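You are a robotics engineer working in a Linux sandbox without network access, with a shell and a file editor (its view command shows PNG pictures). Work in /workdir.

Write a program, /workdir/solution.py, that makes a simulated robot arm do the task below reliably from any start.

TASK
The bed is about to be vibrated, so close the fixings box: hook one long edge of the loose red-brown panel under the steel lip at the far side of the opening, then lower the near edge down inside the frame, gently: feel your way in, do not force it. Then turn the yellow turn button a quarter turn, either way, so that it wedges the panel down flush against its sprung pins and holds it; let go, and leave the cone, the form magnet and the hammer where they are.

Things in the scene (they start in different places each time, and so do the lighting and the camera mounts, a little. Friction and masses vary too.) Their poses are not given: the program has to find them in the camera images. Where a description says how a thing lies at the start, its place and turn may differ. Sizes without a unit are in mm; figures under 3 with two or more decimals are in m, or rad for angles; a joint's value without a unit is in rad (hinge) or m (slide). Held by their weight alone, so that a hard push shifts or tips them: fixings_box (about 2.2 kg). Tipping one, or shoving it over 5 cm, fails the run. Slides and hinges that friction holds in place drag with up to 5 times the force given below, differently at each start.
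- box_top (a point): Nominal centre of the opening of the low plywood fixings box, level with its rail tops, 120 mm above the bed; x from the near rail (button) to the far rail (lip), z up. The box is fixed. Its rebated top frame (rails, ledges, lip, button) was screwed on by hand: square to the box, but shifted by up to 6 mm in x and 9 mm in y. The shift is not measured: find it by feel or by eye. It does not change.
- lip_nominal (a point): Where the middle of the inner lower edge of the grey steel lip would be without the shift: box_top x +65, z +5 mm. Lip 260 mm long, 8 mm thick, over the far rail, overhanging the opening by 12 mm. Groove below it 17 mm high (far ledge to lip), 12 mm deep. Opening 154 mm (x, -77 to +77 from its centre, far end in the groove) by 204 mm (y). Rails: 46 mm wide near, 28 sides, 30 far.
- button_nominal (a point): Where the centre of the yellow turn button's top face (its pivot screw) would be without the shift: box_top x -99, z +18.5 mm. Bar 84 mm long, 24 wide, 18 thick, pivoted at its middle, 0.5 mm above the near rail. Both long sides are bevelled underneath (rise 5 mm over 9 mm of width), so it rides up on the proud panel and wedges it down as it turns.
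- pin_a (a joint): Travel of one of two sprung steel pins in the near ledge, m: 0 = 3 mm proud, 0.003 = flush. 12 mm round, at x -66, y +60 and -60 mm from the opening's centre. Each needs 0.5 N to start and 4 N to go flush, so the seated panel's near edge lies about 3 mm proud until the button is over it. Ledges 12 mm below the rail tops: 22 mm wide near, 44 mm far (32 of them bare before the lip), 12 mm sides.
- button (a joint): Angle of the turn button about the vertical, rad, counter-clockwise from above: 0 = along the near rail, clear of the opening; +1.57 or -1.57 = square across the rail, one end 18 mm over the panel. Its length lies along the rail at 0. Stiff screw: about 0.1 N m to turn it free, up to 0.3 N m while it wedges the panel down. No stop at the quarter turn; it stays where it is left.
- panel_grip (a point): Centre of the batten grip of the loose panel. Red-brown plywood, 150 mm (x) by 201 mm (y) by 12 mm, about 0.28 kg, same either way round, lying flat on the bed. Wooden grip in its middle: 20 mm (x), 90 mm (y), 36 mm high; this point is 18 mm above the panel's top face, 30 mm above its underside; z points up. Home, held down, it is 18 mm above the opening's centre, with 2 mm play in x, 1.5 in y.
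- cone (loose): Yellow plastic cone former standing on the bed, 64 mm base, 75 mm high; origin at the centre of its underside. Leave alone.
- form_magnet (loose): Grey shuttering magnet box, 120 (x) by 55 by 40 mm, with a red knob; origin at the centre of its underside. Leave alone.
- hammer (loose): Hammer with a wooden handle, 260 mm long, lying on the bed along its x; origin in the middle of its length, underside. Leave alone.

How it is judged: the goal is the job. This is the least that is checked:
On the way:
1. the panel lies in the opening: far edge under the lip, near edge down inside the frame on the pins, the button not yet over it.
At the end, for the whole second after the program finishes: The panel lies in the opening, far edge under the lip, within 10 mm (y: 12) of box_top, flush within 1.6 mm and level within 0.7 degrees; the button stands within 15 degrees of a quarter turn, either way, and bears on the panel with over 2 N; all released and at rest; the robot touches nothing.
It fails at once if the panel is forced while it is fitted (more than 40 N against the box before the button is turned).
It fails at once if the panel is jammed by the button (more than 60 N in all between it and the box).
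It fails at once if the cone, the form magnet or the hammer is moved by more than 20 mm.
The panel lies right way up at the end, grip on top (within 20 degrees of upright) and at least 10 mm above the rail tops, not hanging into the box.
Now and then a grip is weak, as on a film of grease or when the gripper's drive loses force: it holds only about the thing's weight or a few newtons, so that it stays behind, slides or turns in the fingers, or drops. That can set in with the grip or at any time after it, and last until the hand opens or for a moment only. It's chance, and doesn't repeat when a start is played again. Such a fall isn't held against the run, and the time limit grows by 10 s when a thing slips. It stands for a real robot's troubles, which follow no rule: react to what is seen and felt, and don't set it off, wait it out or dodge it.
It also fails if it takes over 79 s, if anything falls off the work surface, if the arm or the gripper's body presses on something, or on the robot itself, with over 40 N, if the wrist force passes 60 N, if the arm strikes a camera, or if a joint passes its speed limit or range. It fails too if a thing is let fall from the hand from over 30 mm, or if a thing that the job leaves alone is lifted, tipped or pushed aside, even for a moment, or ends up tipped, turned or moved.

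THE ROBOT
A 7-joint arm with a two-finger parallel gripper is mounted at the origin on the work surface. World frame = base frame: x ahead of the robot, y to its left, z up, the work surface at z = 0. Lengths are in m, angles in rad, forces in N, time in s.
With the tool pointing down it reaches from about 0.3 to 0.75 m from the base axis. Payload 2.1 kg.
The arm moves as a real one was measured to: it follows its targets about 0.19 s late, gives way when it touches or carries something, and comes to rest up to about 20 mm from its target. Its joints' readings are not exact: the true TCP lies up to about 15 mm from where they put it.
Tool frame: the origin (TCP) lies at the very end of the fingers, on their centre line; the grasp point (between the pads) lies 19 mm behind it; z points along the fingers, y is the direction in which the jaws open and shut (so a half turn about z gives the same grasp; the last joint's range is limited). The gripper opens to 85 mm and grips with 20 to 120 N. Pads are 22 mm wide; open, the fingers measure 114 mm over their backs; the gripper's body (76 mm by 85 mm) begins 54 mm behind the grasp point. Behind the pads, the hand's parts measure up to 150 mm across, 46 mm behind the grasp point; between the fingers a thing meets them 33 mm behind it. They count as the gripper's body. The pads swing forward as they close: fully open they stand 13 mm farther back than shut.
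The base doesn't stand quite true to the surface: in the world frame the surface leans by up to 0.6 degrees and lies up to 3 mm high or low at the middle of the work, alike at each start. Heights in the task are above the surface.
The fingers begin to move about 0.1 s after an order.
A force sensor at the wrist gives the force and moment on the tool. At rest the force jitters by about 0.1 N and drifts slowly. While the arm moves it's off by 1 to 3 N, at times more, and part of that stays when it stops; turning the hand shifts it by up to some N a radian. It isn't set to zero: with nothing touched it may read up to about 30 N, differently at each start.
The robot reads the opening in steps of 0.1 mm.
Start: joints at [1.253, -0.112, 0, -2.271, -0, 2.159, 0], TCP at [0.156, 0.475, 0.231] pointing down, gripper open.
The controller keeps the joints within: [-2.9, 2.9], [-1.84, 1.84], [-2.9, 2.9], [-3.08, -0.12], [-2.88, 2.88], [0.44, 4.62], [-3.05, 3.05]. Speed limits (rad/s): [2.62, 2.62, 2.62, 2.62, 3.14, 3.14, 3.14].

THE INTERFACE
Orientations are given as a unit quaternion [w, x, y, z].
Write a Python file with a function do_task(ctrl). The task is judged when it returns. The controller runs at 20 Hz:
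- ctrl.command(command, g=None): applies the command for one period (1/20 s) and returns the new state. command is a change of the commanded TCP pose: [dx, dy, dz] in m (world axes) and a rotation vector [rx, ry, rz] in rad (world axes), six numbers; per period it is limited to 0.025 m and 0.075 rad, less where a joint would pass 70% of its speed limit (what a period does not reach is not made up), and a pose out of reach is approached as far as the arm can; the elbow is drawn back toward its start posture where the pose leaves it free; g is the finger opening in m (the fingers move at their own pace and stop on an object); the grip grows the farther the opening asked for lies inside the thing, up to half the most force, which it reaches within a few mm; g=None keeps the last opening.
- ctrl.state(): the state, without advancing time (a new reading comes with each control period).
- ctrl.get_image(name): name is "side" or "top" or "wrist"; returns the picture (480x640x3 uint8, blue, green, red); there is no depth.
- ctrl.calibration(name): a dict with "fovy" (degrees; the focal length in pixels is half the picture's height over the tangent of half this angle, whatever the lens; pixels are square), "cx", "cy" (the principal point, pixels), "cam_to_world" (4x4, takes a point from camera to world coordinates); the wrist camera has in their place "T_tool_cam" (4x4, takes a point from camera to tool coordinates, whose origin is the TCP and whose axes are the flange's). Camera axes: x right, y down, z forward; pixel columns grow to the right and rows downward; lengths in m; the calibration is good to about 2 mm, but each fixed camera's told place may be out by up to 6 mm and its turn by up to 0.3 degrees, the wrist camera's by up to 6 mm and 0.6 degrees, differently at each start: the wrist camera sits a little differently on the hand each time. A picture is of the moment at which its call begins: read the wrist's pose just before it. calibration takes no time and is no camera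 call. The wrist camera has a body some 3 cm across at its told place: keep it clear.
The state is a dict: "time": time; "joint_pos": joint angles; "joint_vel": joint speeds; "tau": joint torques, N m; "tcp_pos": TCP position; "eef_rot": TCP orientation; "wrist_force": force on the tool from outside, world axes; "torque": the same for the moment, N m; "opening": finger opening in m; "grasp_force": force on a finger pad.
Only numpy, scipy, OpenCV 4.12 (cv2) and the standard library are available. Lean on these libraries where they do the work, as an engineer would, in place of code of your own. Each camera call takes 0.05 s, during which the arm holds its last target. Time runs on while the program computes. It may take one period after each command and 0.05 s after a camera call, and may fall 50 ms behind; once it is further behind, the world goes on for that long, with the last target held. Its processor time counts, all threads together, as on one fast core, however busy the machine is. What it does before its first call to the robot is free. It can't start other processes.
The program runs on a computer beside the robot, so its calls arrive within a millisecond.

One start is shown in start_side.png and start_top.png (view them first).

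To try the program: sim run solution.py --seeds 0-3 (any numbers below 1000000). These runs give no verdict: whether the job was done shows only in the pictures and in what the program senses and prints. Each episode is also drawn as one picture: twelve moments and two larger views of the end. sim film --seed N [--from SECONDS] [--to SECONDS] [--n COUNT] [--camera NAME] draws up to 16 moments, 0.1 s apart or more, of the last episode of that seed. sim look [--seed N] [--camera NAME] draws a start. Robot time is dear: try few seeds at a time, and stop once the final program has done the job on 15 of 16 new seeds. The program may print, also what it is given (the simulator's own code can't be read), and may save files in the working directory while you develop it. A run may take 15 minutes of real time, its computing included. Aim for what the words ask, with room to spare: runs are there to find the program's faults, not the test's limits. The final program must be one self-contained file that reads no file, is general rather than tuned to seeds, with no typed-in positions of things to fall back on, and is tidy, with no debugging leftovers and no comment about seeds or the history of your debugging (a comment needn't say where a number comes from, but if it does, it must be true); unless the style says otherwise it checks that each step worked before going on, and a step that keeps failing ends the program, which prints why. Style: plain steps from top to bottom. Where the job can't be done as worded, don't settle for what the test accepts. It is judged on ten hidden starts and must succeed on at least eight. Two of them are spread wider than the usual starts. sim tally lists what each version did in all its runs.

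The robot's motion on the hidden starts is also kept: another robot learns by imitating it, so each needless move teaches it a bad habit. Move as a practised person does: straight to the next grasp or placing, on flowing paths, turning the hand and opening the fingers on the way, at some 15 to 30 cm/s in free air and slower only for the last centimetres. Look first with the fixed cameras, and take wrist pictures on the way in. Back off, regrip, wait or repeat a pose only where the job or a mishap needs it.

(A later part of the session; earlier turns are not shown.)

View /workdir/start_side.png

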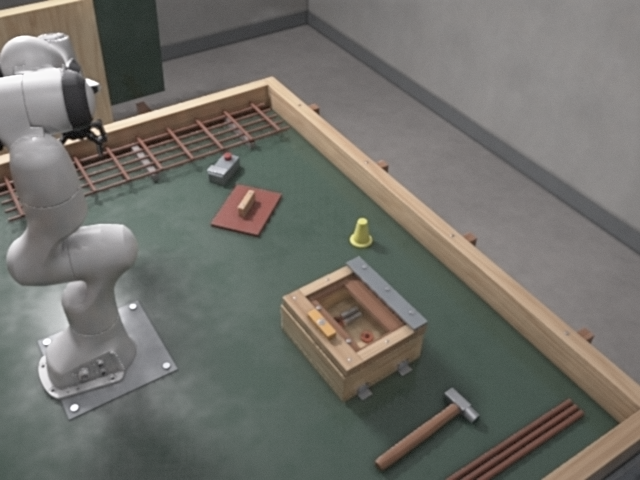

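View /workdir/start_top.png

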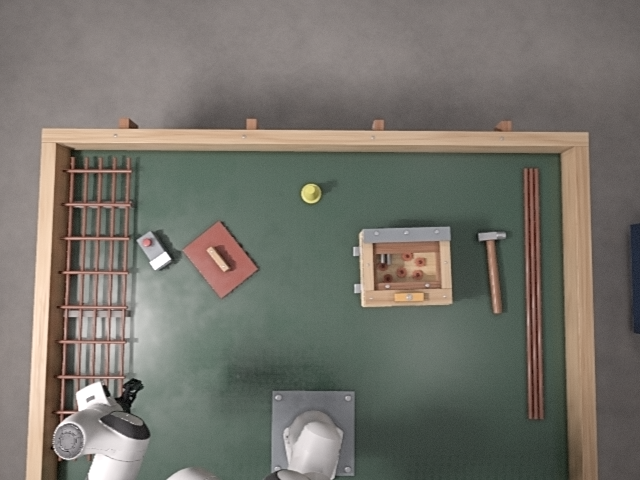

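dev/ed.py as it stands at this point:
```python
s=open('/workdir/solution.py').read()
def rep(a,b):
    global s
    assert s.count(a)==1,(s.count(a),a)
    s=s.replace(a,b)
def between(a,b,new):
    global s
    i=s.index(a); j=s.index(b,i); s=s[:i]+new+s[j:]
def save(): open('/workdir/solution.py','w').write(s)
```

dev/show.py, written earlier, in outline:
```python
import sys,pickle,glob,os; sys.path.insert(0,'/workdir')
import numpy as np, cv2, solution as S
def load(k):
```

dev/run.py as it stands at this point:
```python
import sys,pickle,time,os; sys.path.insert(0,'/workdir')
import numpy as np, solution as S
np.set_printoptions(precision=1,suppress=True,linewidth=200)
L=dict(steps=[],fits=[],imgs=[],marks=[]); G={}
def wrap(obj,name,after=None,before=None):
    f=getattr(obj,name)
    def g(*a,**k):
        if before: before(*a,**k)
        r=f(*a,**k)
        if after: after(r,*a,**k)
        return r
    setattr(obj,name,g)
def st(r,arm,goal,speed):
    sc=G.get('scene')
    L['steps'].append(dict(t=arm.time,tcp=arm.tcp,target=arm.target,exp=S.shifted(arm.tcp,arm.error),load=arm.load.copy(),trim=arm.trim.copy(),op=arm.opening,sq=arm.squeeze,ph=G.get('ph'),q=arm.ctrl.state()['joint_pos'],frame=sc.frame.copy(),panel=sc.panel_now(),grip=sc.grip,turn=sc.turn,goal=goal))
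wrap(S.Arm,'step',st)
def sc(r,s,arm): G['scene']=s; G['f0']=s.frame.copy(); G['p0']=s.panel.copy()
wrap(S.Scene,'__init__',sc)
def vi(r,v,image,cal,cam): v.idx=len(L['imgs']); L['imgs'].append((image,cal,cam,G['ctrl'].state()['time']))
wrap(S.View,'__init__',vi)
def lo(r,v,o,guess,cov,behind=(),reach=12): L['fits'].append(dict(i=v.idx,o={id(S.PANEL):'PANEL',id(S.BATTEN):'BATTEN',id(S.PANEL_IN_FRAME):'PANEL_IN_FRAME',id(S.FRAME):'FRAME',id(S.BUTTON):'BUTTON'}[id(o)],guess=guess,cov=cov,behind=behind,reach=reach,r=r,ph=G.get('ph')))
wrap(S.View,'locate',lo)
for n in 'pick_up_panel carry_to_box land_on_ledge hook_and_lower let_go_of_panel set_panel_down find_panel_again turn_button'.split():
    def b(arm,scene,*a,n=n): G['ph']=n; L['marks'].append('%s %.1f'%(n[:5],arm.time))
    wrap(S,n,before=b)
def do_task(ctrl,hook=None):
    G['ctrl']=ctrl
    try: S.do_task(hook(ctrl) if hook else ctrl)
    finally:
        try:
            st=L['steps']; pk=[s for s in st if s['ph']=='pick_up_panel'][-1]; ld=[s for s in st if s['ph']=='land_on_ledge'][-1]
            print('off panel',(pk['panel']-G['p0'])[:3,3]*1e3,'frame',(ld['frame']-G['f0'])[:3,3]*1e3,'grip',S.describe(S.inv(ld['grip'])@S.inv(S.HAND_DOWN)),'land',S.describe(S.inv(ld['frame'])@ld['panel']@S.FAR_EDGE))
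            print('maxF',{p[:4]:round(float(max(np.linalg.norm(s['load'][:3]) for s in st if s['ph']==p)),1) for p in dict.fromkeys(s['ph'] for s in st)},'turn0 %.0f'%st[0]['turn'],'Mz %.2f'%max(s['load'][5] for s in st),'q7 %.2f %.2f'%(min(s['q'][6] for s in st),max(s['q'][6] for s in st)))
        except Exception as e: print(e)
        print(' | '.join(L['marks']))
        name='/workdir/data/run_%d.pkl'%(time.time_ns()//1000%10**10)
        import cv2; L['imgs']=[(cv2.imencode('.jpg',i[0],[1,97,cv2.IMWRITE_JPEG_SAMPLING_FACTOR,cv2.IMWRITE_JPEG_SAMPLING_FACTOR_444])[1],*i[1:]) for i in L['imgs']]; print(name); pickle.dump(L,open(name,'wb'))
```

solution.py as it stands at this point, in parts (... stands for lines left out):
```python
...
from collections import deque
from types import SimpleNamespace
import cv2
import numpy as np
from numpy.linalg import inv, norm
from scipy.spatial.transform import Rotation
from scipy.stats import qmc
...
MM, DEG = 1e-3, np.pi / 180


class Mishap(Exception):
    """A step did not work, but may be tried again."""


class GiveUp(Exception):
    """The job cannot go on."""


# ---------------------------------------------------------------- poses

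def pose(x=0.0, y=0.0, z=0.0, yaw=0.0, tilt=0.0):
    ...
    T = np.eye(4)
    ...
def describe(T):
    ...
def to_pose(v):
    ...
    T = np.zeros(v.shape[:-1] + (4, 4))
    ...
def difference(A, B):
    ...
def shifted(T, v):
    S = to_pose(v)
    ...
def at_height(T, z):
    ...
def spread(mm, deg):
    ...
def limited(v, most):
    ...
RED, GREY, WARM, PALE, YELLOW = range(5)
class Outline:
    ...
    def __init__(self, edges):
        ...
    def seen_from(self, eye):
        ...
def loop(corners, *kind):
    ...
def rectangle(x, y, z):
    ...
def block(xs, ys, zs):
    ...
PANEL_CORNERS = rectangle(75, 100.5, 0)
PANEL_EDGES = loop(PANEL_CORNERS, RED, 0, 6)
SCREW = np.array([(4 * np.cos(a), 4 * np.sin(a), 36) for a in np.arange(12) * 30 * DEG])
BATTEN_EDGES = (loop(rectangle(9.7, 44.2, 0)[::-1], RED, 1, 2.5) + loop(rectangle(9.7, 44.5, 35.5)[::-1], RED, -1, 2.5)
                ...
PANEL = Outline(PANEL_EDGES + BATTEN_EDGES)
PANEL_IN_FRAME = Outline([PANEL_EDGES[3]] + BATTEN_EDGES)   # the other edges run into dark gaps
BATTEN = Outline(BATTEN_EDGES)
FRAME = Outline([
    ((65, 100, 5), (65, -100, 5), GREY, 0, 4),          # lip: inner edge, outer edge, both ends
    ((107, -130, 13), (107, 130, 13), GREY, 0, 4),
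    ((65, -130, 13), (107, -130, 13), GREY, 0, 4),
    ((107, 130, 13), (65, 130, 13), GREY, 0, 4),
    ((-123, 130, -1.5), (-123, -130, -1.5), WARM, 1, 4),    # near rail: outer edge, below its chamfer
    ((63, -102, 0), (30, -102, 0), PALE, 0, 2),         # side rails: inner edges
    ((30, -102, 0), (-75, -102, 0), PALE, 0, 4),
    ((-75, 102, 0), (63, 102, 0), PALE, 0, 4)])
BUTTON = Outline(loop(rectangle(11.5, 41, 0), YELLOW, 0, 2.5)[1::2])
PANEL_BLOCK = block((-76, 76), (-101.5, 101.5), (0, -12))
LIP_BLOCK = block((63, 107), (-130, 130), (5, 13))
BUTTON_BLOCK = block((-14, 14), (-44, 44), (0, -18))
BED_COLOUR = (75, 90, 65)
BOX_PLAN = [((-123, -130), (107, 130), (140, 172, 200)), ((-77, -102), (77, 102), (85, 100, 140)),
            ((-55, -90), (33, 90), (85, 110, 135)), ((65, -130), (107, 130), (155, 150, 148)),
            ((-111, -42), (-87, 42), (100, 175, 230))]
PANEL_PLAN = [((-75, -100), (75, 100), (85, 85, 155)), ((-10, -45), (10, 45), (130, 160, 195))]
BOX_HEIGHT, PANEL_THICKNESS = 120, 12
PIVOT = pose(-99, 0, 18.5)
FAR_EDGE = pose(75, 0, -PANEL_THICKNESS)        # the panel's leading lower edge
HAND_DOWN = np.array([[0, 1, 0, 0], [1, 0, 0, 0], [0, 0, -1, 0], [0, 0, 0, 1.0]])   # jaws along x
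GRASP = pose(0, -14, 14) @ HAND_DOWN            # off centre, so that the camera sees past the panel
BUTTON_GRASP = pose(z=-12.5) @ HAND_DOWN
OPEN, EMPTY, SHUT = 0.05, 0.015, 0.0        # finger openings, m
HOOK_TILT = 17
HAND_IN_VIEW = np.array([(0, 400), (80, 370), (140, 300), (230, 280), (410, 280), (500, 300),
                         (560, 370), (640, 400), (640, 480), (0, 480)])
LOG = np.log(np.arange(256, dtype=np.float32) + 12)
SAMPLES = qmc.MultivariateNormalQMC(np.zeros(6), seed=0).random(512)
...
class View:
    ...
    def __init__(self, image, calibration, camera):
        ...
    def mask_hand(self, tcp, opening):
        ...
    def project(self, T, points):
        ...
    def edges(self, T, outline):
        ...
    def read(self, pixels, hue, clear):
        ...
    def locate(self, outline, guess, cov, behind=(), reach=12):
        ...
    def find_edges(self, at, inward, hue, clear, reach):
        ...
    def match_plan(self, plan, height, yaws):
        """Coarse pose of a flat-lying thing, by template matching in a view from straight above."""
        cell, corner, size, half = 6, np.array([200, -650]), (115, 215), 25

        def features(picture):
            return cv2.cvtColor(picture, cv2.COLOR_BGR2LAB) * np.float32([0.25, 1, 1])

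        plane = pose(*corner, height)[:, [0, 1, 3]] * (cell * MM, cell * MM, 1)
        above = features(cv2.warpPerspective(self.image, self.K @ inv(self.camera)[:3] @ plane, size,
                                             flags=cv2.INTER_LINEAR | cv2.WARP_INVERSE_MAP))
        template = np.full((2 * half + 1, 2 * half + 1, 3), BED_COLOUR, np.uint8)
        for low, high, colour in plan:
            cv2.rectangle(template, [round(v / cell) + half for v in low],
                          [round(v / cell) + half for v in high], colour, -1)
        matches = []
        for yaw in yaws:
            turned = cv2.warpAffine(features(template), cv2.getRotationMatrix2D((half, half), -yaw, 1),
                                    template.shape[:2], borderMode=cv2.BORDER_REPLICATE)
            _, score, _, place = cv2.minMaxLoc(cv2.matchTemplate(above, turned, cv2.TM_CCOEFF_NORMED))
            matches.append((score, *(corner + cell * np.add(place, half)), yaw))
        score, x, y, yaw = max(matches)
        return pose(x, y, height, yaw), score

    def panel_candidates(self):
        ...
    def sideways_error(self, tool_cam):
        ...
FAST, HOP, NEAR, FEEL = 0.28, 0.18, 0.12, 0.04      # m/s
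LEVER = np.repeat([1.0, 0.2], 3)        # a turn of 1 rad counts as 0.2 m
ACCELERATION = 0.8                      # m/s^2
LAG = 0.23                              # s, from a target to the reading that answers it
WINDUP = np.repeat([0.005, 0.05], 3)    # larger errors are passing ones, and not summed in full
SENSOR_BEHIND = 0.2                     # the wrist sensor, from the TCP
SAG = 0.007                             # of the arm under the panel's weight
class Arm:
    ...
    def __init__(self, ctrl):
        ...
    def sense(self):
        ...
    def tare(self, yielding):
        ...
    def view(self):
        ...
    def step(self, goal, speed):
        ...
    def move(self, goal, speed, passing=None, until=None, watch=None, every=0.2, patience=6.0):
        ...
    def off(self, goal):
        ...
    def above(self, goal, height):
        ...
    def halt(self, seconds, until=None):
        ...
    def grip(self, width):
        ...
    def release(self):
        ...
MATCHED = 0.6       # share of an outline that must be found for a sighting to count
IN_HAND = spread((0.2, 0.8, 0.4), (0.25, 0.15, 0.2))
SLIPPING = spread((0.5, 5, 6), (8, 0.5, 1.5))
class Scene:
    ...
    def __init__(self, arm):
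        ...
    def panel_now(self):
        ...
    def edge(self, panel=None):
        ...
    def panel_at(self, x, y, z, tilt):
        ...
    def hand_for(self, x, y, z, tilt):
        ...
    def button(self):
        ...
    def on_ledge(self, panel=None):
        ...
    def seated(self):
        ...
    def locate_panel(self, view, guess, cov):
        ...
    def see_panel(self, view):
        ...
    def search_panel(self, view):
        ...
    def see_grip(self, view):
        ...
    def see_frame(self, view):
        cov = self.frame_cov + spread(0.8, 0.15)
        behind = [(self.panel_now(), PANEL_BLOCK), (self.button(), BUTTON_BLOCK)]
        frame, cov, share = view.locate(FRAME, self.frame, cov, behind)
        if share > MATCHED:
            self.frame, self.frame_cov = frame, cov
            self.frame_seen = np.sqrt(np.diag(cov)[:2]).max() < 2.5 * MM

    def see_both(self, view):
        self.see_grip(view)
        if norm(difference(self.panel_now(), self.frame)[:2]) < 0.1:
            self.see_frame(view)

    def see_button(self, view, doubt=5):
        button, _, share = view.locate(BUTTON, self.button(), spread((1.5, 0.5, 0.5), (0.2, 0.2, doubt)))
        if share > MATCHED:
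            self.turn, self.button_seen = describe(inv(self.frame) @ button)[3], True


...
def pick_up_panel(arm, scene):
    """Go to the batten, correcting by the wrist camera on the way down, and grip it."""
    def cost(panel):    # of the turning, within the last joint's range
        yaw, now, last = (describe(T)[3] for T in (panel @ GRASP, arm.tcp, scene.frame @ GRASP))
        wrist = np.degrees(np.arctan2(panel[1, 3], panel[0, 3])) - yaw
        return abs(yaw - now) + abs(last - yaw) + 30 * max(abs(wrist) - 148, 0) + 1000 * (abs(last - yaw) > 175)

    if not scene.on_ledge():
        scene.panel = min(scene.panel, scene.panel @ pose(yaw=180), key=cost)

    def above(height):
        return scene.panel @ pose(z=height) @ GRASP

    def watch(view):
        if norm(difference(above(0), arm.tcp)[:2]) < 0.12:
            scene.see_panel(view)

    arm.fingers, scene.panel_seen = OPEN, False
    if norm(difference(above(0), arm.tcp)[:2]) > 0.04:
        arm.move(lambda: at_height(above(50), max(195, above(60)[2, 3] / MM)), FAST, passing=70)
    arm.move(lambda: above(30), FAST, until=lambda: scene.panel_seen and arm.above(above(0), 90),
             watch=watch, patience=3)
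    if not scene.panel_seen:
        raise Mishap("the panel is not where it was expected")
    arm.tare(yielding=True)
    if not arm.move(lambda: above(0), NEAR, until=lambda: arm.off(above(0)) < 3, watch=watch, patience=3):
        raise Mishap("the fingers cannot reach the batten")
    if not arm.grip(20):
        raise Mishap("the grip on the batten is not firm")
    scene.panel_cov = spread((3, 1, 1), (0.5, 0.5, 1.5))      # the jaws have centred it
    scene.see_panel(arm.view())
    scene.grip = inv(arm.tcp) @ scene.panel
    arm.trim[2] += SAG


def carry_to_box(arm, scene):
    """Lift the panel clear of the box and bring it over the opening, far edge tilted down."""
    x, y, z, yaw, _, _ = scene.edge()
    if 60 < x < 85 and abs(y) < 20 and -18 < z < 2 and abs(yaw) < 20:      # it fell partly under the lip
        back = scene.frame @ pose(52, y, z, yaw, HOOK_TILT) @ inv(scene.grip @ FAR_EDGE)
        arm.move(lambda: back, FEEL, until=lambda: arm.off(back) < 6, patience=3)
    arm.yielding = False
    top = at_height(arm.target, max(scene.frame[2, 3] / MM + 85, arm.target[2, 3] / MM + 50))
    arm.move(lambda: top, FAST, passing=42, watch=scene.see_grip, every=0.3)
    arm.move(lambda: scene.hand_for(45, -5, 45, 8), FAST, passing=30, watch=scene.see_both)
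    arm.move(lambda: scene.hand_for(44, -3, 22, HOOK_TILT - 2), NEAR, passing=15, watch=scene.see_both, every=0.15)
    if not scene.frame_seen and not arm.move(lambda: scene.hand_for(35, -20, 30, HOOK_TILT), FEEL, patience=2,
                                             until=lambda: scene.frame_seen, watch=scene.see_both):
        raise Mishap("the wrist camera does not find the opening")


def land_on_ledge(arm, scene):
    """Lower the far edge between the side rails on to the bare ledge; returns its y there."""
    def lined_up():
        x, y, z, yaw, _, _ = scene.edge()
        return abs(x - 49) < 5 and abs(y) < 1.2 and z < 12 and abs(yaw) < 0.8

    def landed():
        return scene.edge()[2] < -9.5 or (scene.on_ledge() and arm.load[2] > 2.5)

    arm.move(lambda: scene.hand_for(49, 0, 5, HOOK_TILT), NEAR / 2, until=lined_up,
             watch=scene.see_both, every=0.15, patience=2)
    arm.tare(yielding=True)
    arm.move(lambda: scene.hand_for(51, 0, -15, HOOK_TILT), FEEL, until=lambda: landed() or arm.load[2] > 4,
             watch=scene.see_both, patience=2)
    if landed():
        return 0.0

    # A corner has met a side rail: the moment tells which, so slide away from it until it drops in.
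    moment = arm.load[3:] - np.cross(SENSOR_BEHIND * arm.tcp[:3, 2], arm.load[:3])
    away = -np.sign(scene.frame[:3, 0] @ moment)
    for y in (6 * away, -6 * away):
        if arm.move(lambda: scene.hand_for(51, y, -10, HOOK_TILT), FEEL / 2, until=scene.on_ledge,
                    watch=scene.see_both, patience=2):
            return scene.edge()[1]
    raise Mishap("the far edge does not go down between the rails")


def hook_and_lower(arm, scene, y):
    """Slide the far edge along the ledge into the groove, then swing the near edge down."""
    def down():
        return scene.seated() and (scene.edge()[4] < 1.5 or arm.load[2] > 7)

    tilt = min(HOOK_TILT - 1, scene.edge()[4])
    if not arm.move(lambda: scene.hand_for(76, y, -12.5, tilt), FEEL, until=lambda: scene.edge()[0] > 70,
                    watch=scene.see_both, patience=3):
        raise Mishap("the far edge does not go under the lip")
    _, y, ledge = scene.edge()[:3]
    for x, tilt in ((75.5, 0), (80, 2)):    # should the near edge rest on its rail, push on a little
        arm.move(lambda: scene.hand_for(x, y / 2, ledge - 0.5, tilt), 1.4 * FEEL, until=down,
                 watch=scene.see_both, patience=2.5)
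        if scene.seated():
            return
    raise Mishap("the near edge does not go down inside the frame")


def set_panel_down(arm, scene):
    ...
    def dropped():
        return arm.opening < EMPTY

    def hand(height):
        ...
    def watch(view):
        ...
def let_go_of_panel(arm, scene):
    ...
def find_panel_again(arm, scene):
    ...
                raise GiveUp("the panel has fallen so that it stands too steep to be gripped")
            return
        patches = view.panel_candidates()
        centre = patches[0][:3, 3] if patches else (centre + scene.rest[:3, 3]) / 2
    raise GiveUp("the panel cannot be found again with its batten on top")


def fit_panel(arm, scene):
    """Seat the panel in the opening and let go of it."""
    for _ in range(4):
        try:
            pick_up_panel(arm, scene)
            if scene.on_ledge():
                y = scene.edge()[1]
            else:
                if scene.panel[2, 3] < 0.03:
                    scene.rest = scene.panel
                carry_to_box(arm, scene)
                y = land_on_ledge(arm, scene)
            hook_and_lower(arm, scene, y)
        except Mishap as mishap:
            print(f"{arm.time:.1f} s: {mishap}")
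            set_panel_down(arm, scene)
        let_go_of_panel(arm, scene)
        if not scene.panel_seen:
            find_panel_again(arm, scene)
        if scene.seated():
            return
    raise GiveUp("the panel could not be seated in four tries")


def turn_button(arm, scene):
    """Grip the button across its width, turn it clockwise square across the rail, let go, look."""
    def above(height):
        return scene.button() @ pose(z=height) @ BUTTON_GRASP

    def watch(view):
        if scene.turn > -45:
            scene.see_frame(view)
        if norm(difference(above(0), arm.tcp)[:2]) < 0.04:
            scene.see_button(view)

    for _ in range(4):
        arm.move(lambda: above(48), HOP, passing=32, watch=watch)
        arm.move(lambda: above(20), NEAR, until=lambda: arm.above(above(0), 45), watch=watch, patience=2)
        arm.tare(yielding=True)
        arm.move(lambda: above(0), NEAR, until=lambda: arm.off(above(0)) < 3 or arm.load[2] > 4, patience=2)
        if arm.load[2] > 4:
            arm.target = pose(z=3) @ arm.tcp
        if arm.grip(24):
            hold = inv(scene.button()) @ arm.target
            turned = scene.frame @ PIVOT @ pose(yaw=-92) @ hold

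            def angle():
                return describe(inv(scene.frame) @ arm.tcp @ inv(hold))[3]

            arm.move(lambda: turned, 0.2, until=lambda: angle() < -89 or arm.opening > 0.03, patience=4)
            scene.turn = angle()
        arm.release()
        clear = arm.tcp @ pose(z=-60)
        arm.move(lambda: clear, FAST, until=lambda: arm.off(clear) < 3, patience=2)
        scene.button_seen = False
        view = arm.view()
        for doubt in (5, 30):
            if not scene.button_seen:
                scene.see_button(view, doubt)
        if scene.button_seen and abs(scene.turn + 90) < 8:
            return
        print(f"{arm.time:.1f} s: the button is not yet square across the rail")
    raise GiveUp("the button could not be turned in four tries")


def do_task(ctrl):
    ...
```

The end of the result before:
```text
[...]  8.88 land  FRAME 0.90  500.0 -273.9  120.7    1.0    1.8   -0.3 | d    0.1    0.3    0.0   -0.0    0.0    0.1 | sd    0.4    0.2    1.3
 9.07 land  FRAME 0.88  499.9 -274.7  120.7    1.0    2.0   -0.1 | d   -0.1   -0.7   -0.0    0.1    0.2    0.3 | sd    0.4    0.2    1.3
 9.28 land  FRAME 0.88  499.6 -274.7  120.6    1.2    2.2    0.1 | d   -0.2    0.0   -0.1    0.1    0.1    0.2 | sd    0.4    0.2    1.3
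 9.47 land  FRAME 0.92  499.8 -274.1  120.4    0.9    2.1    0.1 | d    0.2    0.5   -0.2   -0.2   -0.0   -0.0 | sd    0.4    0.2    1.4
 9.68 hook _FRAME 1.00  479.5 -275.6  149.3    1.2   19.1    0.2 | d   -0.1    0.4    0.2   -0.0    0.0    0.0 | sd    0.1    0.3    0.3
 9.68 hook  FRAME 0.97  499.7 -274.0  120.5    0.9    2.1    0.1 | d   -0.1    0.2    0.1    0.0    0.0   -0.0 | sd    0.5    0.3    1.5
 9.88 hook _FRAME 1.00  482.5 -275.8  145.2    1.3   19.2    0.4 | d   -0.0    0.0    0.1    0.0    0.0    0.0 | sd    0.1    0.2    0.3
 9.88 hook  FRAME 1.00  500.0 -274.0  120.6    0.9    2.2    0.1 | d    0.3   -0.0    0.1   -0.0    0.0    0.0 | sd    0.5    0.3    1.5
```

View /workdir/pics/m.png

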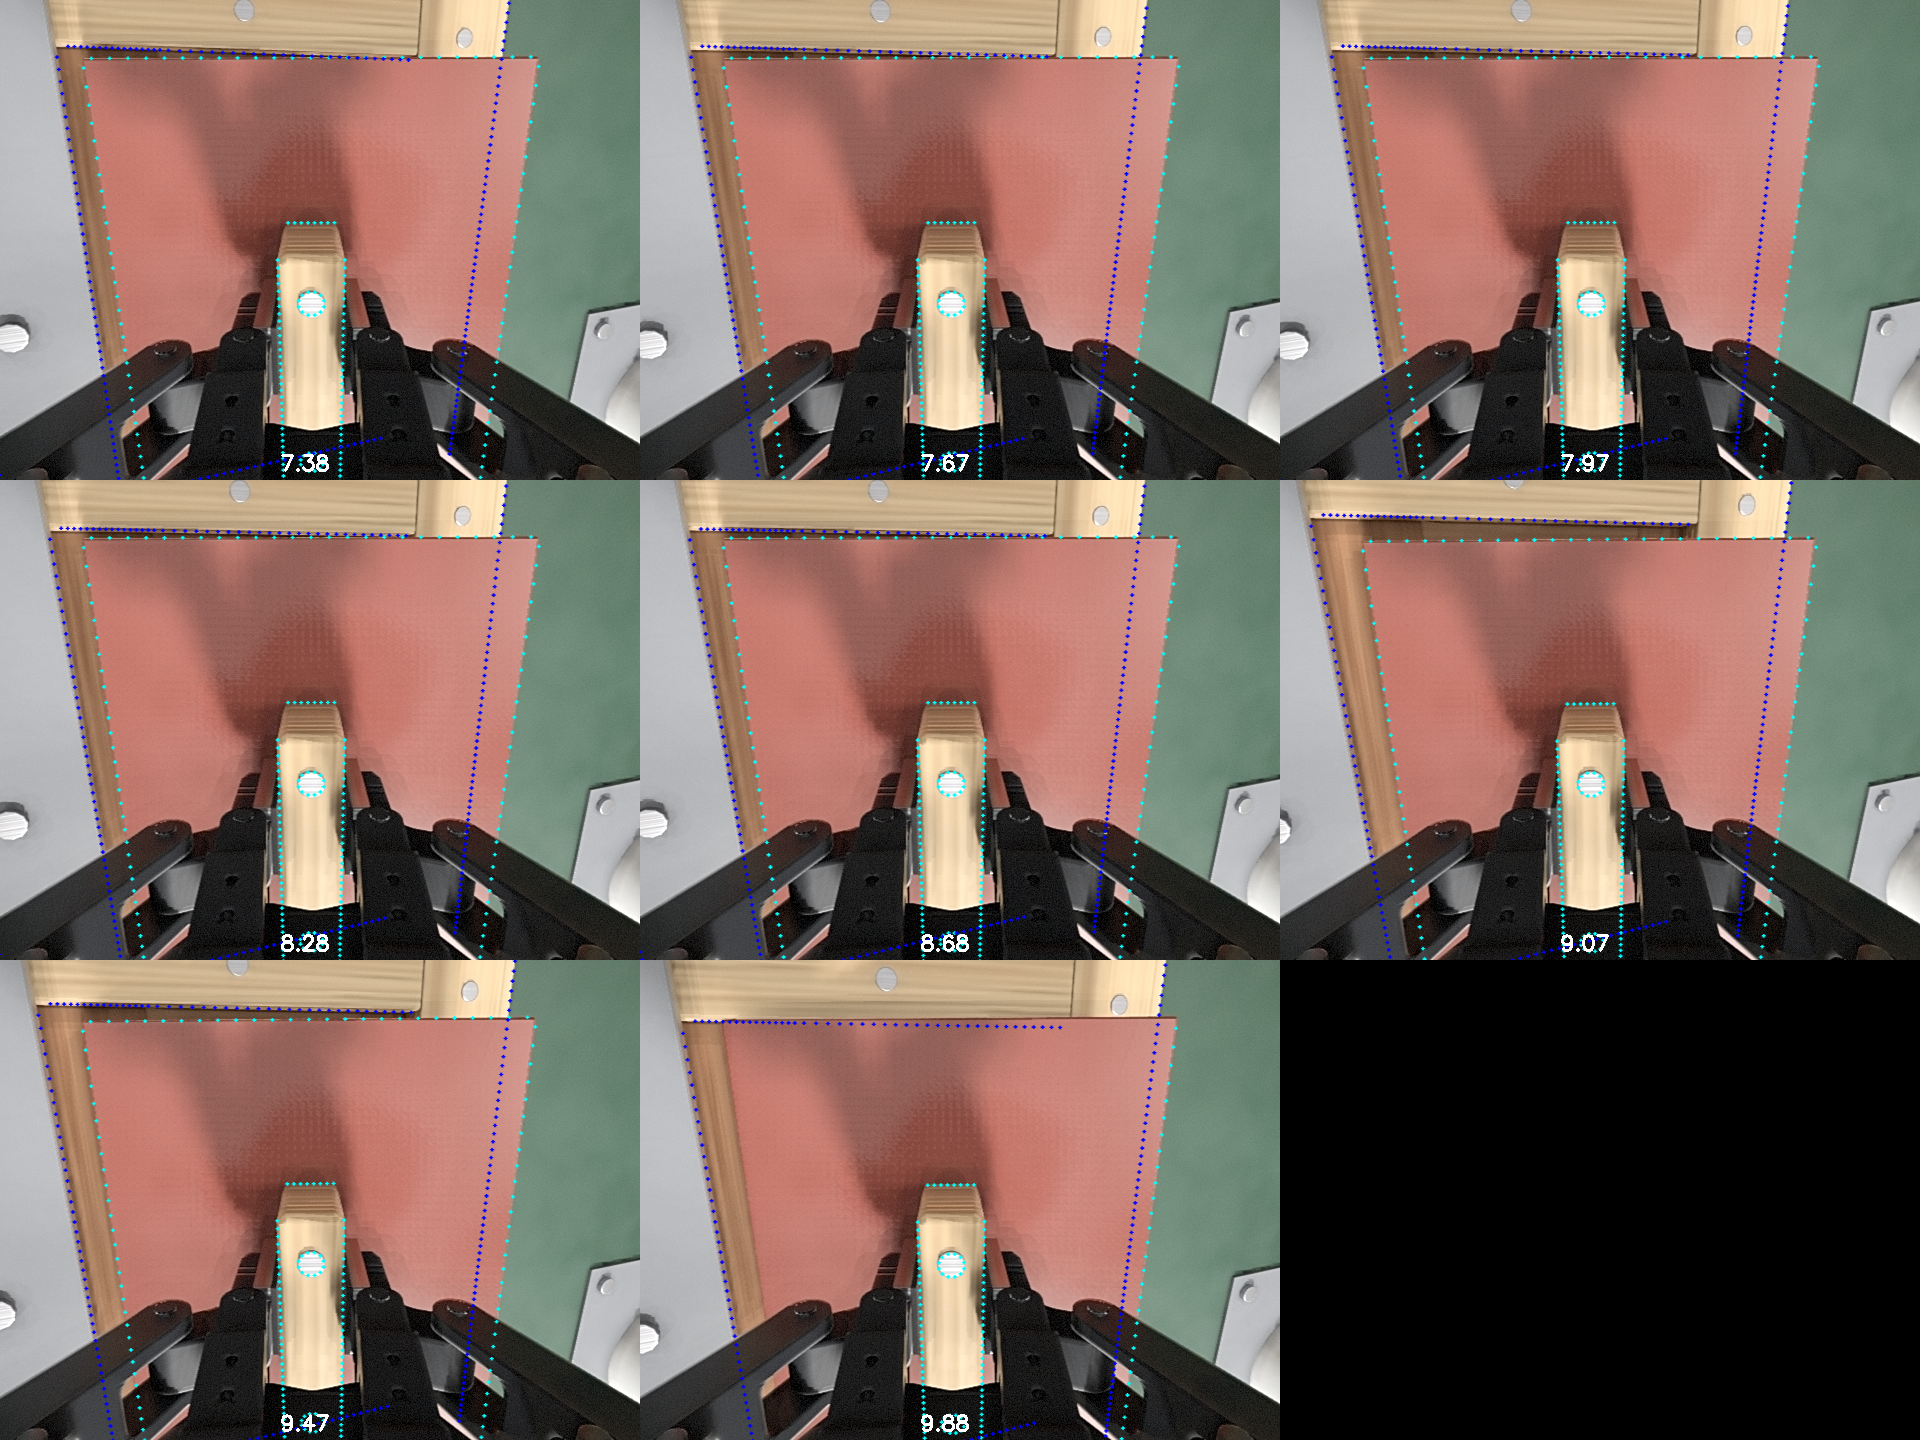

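```bash
cd /workdir; cat > dev/e4.py <<'E'
from ed import *
rep('''class GiveUp(''','''class Stuck(Mishap):
    """The panel, still well held, does not go in."""


class GiveUp(''')
rep("np.array([200, -650]), (115, 215), 25","np.array([140, -690]), (130, 230), 25")
rep("self.frame_cov + spread(0.8, 0.15)","self.frame_cov + spread(0.8, 0.1)")
rep("arm.off(above(0)) < 3, watch","arm.off(above(0)) < 4, watch")
rep("arm.off(above(0)) < 3 or","arm.off(above(0)) < 4 or")
between("def carry_to_box","    top =",'''def back_out(arm, scene):
    """If the far edge is at the lip, raise the near edge and draw the panel back from it."""
    x, y, z, yaw, _, _ = scene.edge()
    if 58 < x < 85 and abs(y) < 20 and -18 < z < 2 and abs(yaw) < 20:
        for back in (x - 2, 50):
            hand = scene.frame @ pose(back, y, z, yaw, HOOK_TILT) @ inv(scene.grip @ FAR_EDGE)
            arm.move(lambda: hand, 1.4 * FEEL, until=lambda: arm.off(hand) < 8, patience=2)
    arm.yielding = False


def carry_to_box(arm, scene):
    """Lift the panel clear of the box and bring it over the opening, far edge tilted down."""
''')
rep('''    if not scene.frame_seen and not arm.move(lambda: scene.hand_for(35, -20, 30, HOOK_TILT), FEEL, patience=2,
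                                             until=lambda: scene.frame_seen, watch=scene.see_both):
        raise Mishap("the wrist camera does not find the opening")
''','''    if not scene.frame_seen:    # move aside, to see more of the frame past the panel
        scene.frame_cov = scene.frame_cov + spread((10, 10, 4), 0.5)
        if not arm.move(lambda: scene.hand_for(35, -20, 35, HOOK_TILT), FEEL, until=lambda: scene.frame_seen,
                        watch=scene.see_both, patience=2.5):
            raise Mishap("the wrist camera does not find the opening")
''')
rep('''        return scene.edge()[2] < -9.5 or (scene.on_ledge() and arm.load[2] > 2.5)
''','''        return scene.edge()[2] < (-7 if arm.load[2] > 2 else -9.5)
''')
rep('''scene.hand_for(51, y, -10, HOOK_TILT), FEEL / 2, until=scene.on_ledge,
                    watch=scene.see_both, patience=2):
            return scene.edge()[1]
    raise Mishap(''','''scene.hand_for(51, y, -12, HOOK_TILT), FEEL / 2, until=landed,
                    watch=scene.see_both, patience=1.5):
            return np.clip(scene.edge()[1], -2, 2)
    raise Stuck(''')
rep('raise Mishap("the far edge does not go under','raise Stuck("the far edge does not go under')
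rep('raise Mishap("the near edge does not go down','raise Stuck("the near edge does not go down')
rep('''        return arm.opening < EMPTY

''','''        return arm.opening < EMPTY or scene.grip[2, 3] > 40 * MM

''')
between("def fit_panel","def turn_button",'''def fit_panel(arm, scene):
    """Seat the panel in the opening and let go of it."""
    for _ in range(5):
        try:
            if scene.grip is None:
                pick_up_panel(arm, scene)
                if scene.on_ledge():    # it slipped there, so go on from there
                    y = scene.edge()[1]
                else:
                    back_out(arm, scene)
                    carry_to_box(arm, scene)
                    y = land_on_ledge(arm, scene)
            else:
                back_out(arm, scene)
                y = land_on_ledge(arm, scene)
            hook_and_lower(arm, scene, y)
        except Stuck as mishap:
            print(f"{arm.time:.1f} s: {mishap}")
            continue
        except Mishap as mishap:
            print(f"{arm.time:.1f} s: {mishap}")
            set_panel_down(arm, scene)
        let_go_of_panel(arm, scene)
        if not scene.panel_seen:
            find_panel_again(arm, scene)
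        if scene.seated():
            return
    if scene.grip is not None:
        set_panel_down(arm, scene)
        let_go_of_panel(arm, scene)
    raise GiveUp("the panel could not be seated in five tries")


''')
rep('''    arm.trim[2] += SAG
''','''    arm.trim[2] += SAG
    if scene.panel[2, 3] < 0.03:
        scene.rest = scene.panel
''')
save()
E
python3 dev/e4.py
cat > dev/survey.py <<'E'
from show import *
import subprocess
cal=pickle.load(open(sorted(glob.glob('/workdir/data/start*'))[0],'rb'))['cal_top']
R=[]
for s in range(100,170):
    p=subprocess.run(['sim','look','--seed',str(s),'--camera','top'],capture_output=True,text=True).stdout.split()[-1]
    img=cv2.imread(p); os.remove(p); v=S.View(img,cal,cal['cam_to_world'])
    F,fs=v.match_plan(S.BOX_PLAN,120,range(-60,61,5)); P,ps=v.match_plan(S.PANEL_PLAN,12,range(-90,90,10))
    flat=S.spread((4,4,.1),(.01,.01,3)); F,_,a=v.locate(S.FRAME,F,flat,reach=3); P,_,b=v.locate(S.PANEL,P,flat,reach=3)
    B,_,c=v.locate(S.BUTTON,F@S.PIVOT,S.spread((1,1,.1),(.01,.01,10)),reach=3)
    hsv=cv2.cvtColor(img,cv2.COLOR_BGR2HSV); m=cv2.inRange(hsv,(25,90,120),(38,255,255)); ys,xs=np.nonzero(m)
    d=cal['cam_to_world'][:3,:3]@S.inv(v.K)@(np.median(xs),np.median(ys),1); o=cal['cam_to_world'][:3,3]; cone=o+d*(.02-o[2])/d[2]
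    q=np.abs((S.inv(P)@np.r_[cone,1])[:2]*1e3)-(75,100.5); gap=np.linalg.norm(np.maximum(q,0))-32
    f_,p_=S.describe(F),S.describe(P)
    R.append([s,fs,ps,a,b,c,f_[0],f_[1],np.hypot(*f_[:2]),f_[3],p_[0],p_[1],np.hypot(*p_[:2]),S.describe(S.inv(F)@B)[3],gap,np.hypot(*(f_-p_)[:2])])
R=np.array(R); np.set_printoptions(precision=2)
for i,n in enumerate('seed fs ps a b c fx fy fr fyaw px py pr turn conegap dist'.split()): print(n,R[:,i].min().round(2),R[R[:,i].argmin(),0],R[:,i].max().round(2),R[R[:,i].argmax(),0])
E
python3 dev/survey.py
```

```text
seed 100.0 100.0 169.0 169.0
fs 0.74 102.0 0.86 148.0
ps 0.81 113.0 0.94 154.0
a 0.67 116.0 1.0 101.0
b 0.91 100.0 0.96 142.0
c 0.24 128.0 0.77 135.0
fx 447.91 144.0 672.01 137.0
fy -326.7 159.0 312.96 102.0
fr 517.42 155.0 673.9 137.0
fyaw -14.83 112.0 14.2 126.0
px 458.9 130.0 714.59 124.0
py -333.05 165.0 293.2 109.0
pr 484.38 148.0 723.78 122.0
turn -8.97 169.0 10.96 104.0
conegap nan 111.0 nan 111.0
dist 275.16 103.0 606.3 169.0
numpy/_core/fromnumeric.py:3860: RuntimeWarning: Mean of empty slice.
  return _methods._mean(a, axis=axis, dtype=dtype,
numpy/_core/_methods.py:144: RuntimeWarning: invalid value encountered in scalar divide
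  ret = ret.dtype.type(ret / rcount)
numpy/_core/fromnumeric.py:3860: RuntimeWarning: Mean of empty slice.
  return _methods._mean(a, axis=axis, dtype=dtype,
numpy/_core/_methods.py:144: RuntimeWarning: invalid value encountered in scalar divide
  ret = ret.dtype.type(ret / rcount)
```

```bash
cd /workdir; python3 - <<'E'
import sys; sys.path.insert(0,'dev')
from ed import *
rep("def see_button(self, view, doubt=5):","def see_button(self, view, doubt=7):")
rep("for doubt in (5, 30):","for doubt in (7, 30):")
save()
E
sed -i "s/'q7 %.2f %.2f'%/'q4 %.2f q6 %.2f'%(max(s['q'][3] for s in st),max(s['q'][5] for s in st)),'q7 %.2f %.2f'%/" dev/run.py; sim run dev/run.py --seeds 137,144,122,103,159,116 | grep -v drawn
```

```text
seed 137: ran (18.12 s, 0.37 s of it while the program computed)
  peaks (forces smoothed over 0.04 s; joint_speed as a share of its limit): {'wrist_N': 10.13, 'joint_speed': 0.34}
  printed:
    16.7 s: panel seated, button at -92 degrees
    off panel [  0.3 -18.2   1.4] frame [  7.  -20.    2.2] grip [ -1.6 -14.3   9.9  -0.2   0.2   0.1] land [ 47.6  -0.7 -10.1  -0.2  17.9   0. ]
    maxF {'pick': 1.9, 'carr': 4.1, 'land': 2.6, 'hook': 10.4, 'let_': 5.0, 'turn': 8.0} turn0 -1 Mz 0.34 q4 -1.19 q6 2.48 q7 -1.88 0.04
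    pick_ 0.3 | carry 4.9 | land_ 7.1 | hook_ 8.6 | let_g 10.6 | turn_ 11.1
    /workdir/data/run_3254150786.pkl
seed 144: ran (17.82 s, 0.38 s of it while the program computed)
  peaks (forces smoothed over 0.04 s; joint_speed as a share of its limit): {'wrist_N': 11.24, 'joint_speed': 0.34}
  printed:
    16.4 s: panel seated, button at -89 degrees
    off panel [14.7 -8.1 -2.7] frame [ 2.9 -8.1 -3.3] grip [ -0.3 -11.5  12.1   0.3  -0.1   0.2] land [ 47.8   0.7 -10.5   0.   18.    0.3]
    maxF {'pick': 2.8, 'carr': 3.1, 'land': 2.5, 'hook': 11.7, 'let_': 2.3, 'turn': 8.1} turn0 -7 Mz 0.42 q4 -1.61 q6 2.45 q7 -1.95 0.00
    pick_ 0.3 | carry 4.1 | land_ 7.3 | hook_ 8.8 | let_g 10.7 | turn_ 11.2
    /workdir/data/run_3253007706.pkl
seed 122: ran (23.96 s, 0.41 s of it while the program computed)
  peaks (forces smoothed over 0.04 s; joint_speed as a share of its limit): {'wrist_N': 9.35, 'joint_speed': 0.34}
  printed:
    12.8 s: the far edge does not go down between the rails
    22.5 s: panel seated, button at -90 degrees
    off panel [10.  -7.9 -0.6] frame [12.4 -6.8 -2.9] grip [ -1.1 -12.3  17.3   0.9   0.6   3. ] land [49.1  1.5 -7.   0.2 17.1  0.2]
    maxF {'pick': 6.7, 'carr': 5.1, 'land': 7.8, 'hook': 11.6, 'let_': 4.0, 'turn': 7.3} turn0 6 Mz 0.51 q4 -1.55 q6 2.43 q7 -1.31 0.48
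    pick_ 0.3 | carry 5.7 | land_ 8.3 | land_ 12.8 | hook_ 14.4 | let_g 16.4 | turn_ 16.9
    /workdir/data/run_3295351397.pkl
seed 103: ran (31.46 s, 0.66 s of it while the program computed)
  peaks (forces smoothed over 0.04 s; joint_speed as a share of its limit): {'wrist_N': 9.62, 'joint_speed': 0.34}
  printed:
    10.4 s: the far edge does not go down between the rails
    14.7 s: the far edge does not go down between the rails
    19.0 s: the far edge does not go down between the rails
    23.9 s: the far edge does not go down between the rails
    29.2 s: the far edge does not go down between the rails
    29.8 s: stopped, because the panel could not be seated in five tries
    off panel [  1.1 -16.2   2.1] frame [ -1.4 -21.5  -3. ] grip [ -1.  -14.7   9.8  -0.    0.4  -0. ] land [51.3 -1.2 -0.5  0.1 16.9  0.4]
    maxF {'pick': 4.6, 'carr': 3.2, 'land': 10.1, 'let_': 7.4} turn0 -1 Mz 0.25 q4 -1.42 q6 2.72 q7 -2.10 -0.00
    pick_ 0.4 | carry 4.0 | land_ 6.2 | land_ 10.4 | land_ 14.7 | land_ 19.0 | land_ 23.9 | set_p 29.2 | let_g 29.2
    /workdir/data/run_3297164790.pkl
seed 159: ran (17.16 s, 0.36 s of it while the program computed)
  peaks (forces smoothed over 0.04 s; joint_speed as a share of its limit): {'wrist_N': 10.85, 'joint_speed': 0.37}
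  printed:
    15.7 s: panel seated, button at -90 degrees
    off panel [10.9 -8.4 -2.1] frame [  0.4 -12.2  -2.3] grip [ -0.1 -14.8  12.1   0.1   0.1   0.1] land [ 47.2  -0.4 -10.1  -0.2  17.9   0.5]
    maxF {'pick': 2.2, 'carr': 4.2, 'land': 2.4, 'hook': 11.5, 'let_': 2.3, 'turn': 8.4} turn0 -2 Mz 0.59 q4 -1.68 q6 2.66 q7 -2.12 0.00
    pick_ 0.3 | carry 3.8 | land_ 6.7 | hook_ 7.9 | let_g 9.8 | turn_ 10.4
    /workdir/data/run_3288552563.pkl
seed 116: ran (19.22 s, 0.37 s of it while the program computed)
  peaks (forces smoothed over 0.04 s; joint_speed as a share of its limit): {'wrist_N': 9.52, 'joint_speed': 0.34}
  printed:
    17.8 s: panel seated, button at -89 degrees
    off panel [ -0.9 -17.2   0.5] frame [  9.5 -19.2   6.2] grip [ -0.2 -12.9  11.4   0.3   0.3  -0.1] land [ 49.5  -1.7 -10.2   0.2  17.7  -0.5]
    maxF {'pick': 2.5, 'carr': 4.9, 'land': 4.2, 'hook': 6.4, 'let_': 4.2, 'turn': 7.7} turn0 -1 Mz 0.49 q4 -1.44 q6 2.43 q7 -1.34 0.35
    pick_ 0.3 | carry 5.0 | land_ 8.2 | hook_ 9.5 | let_g 11.6 | turn_ 12.2
    /workdir/data/run_3310759871.pkl
6 run
```

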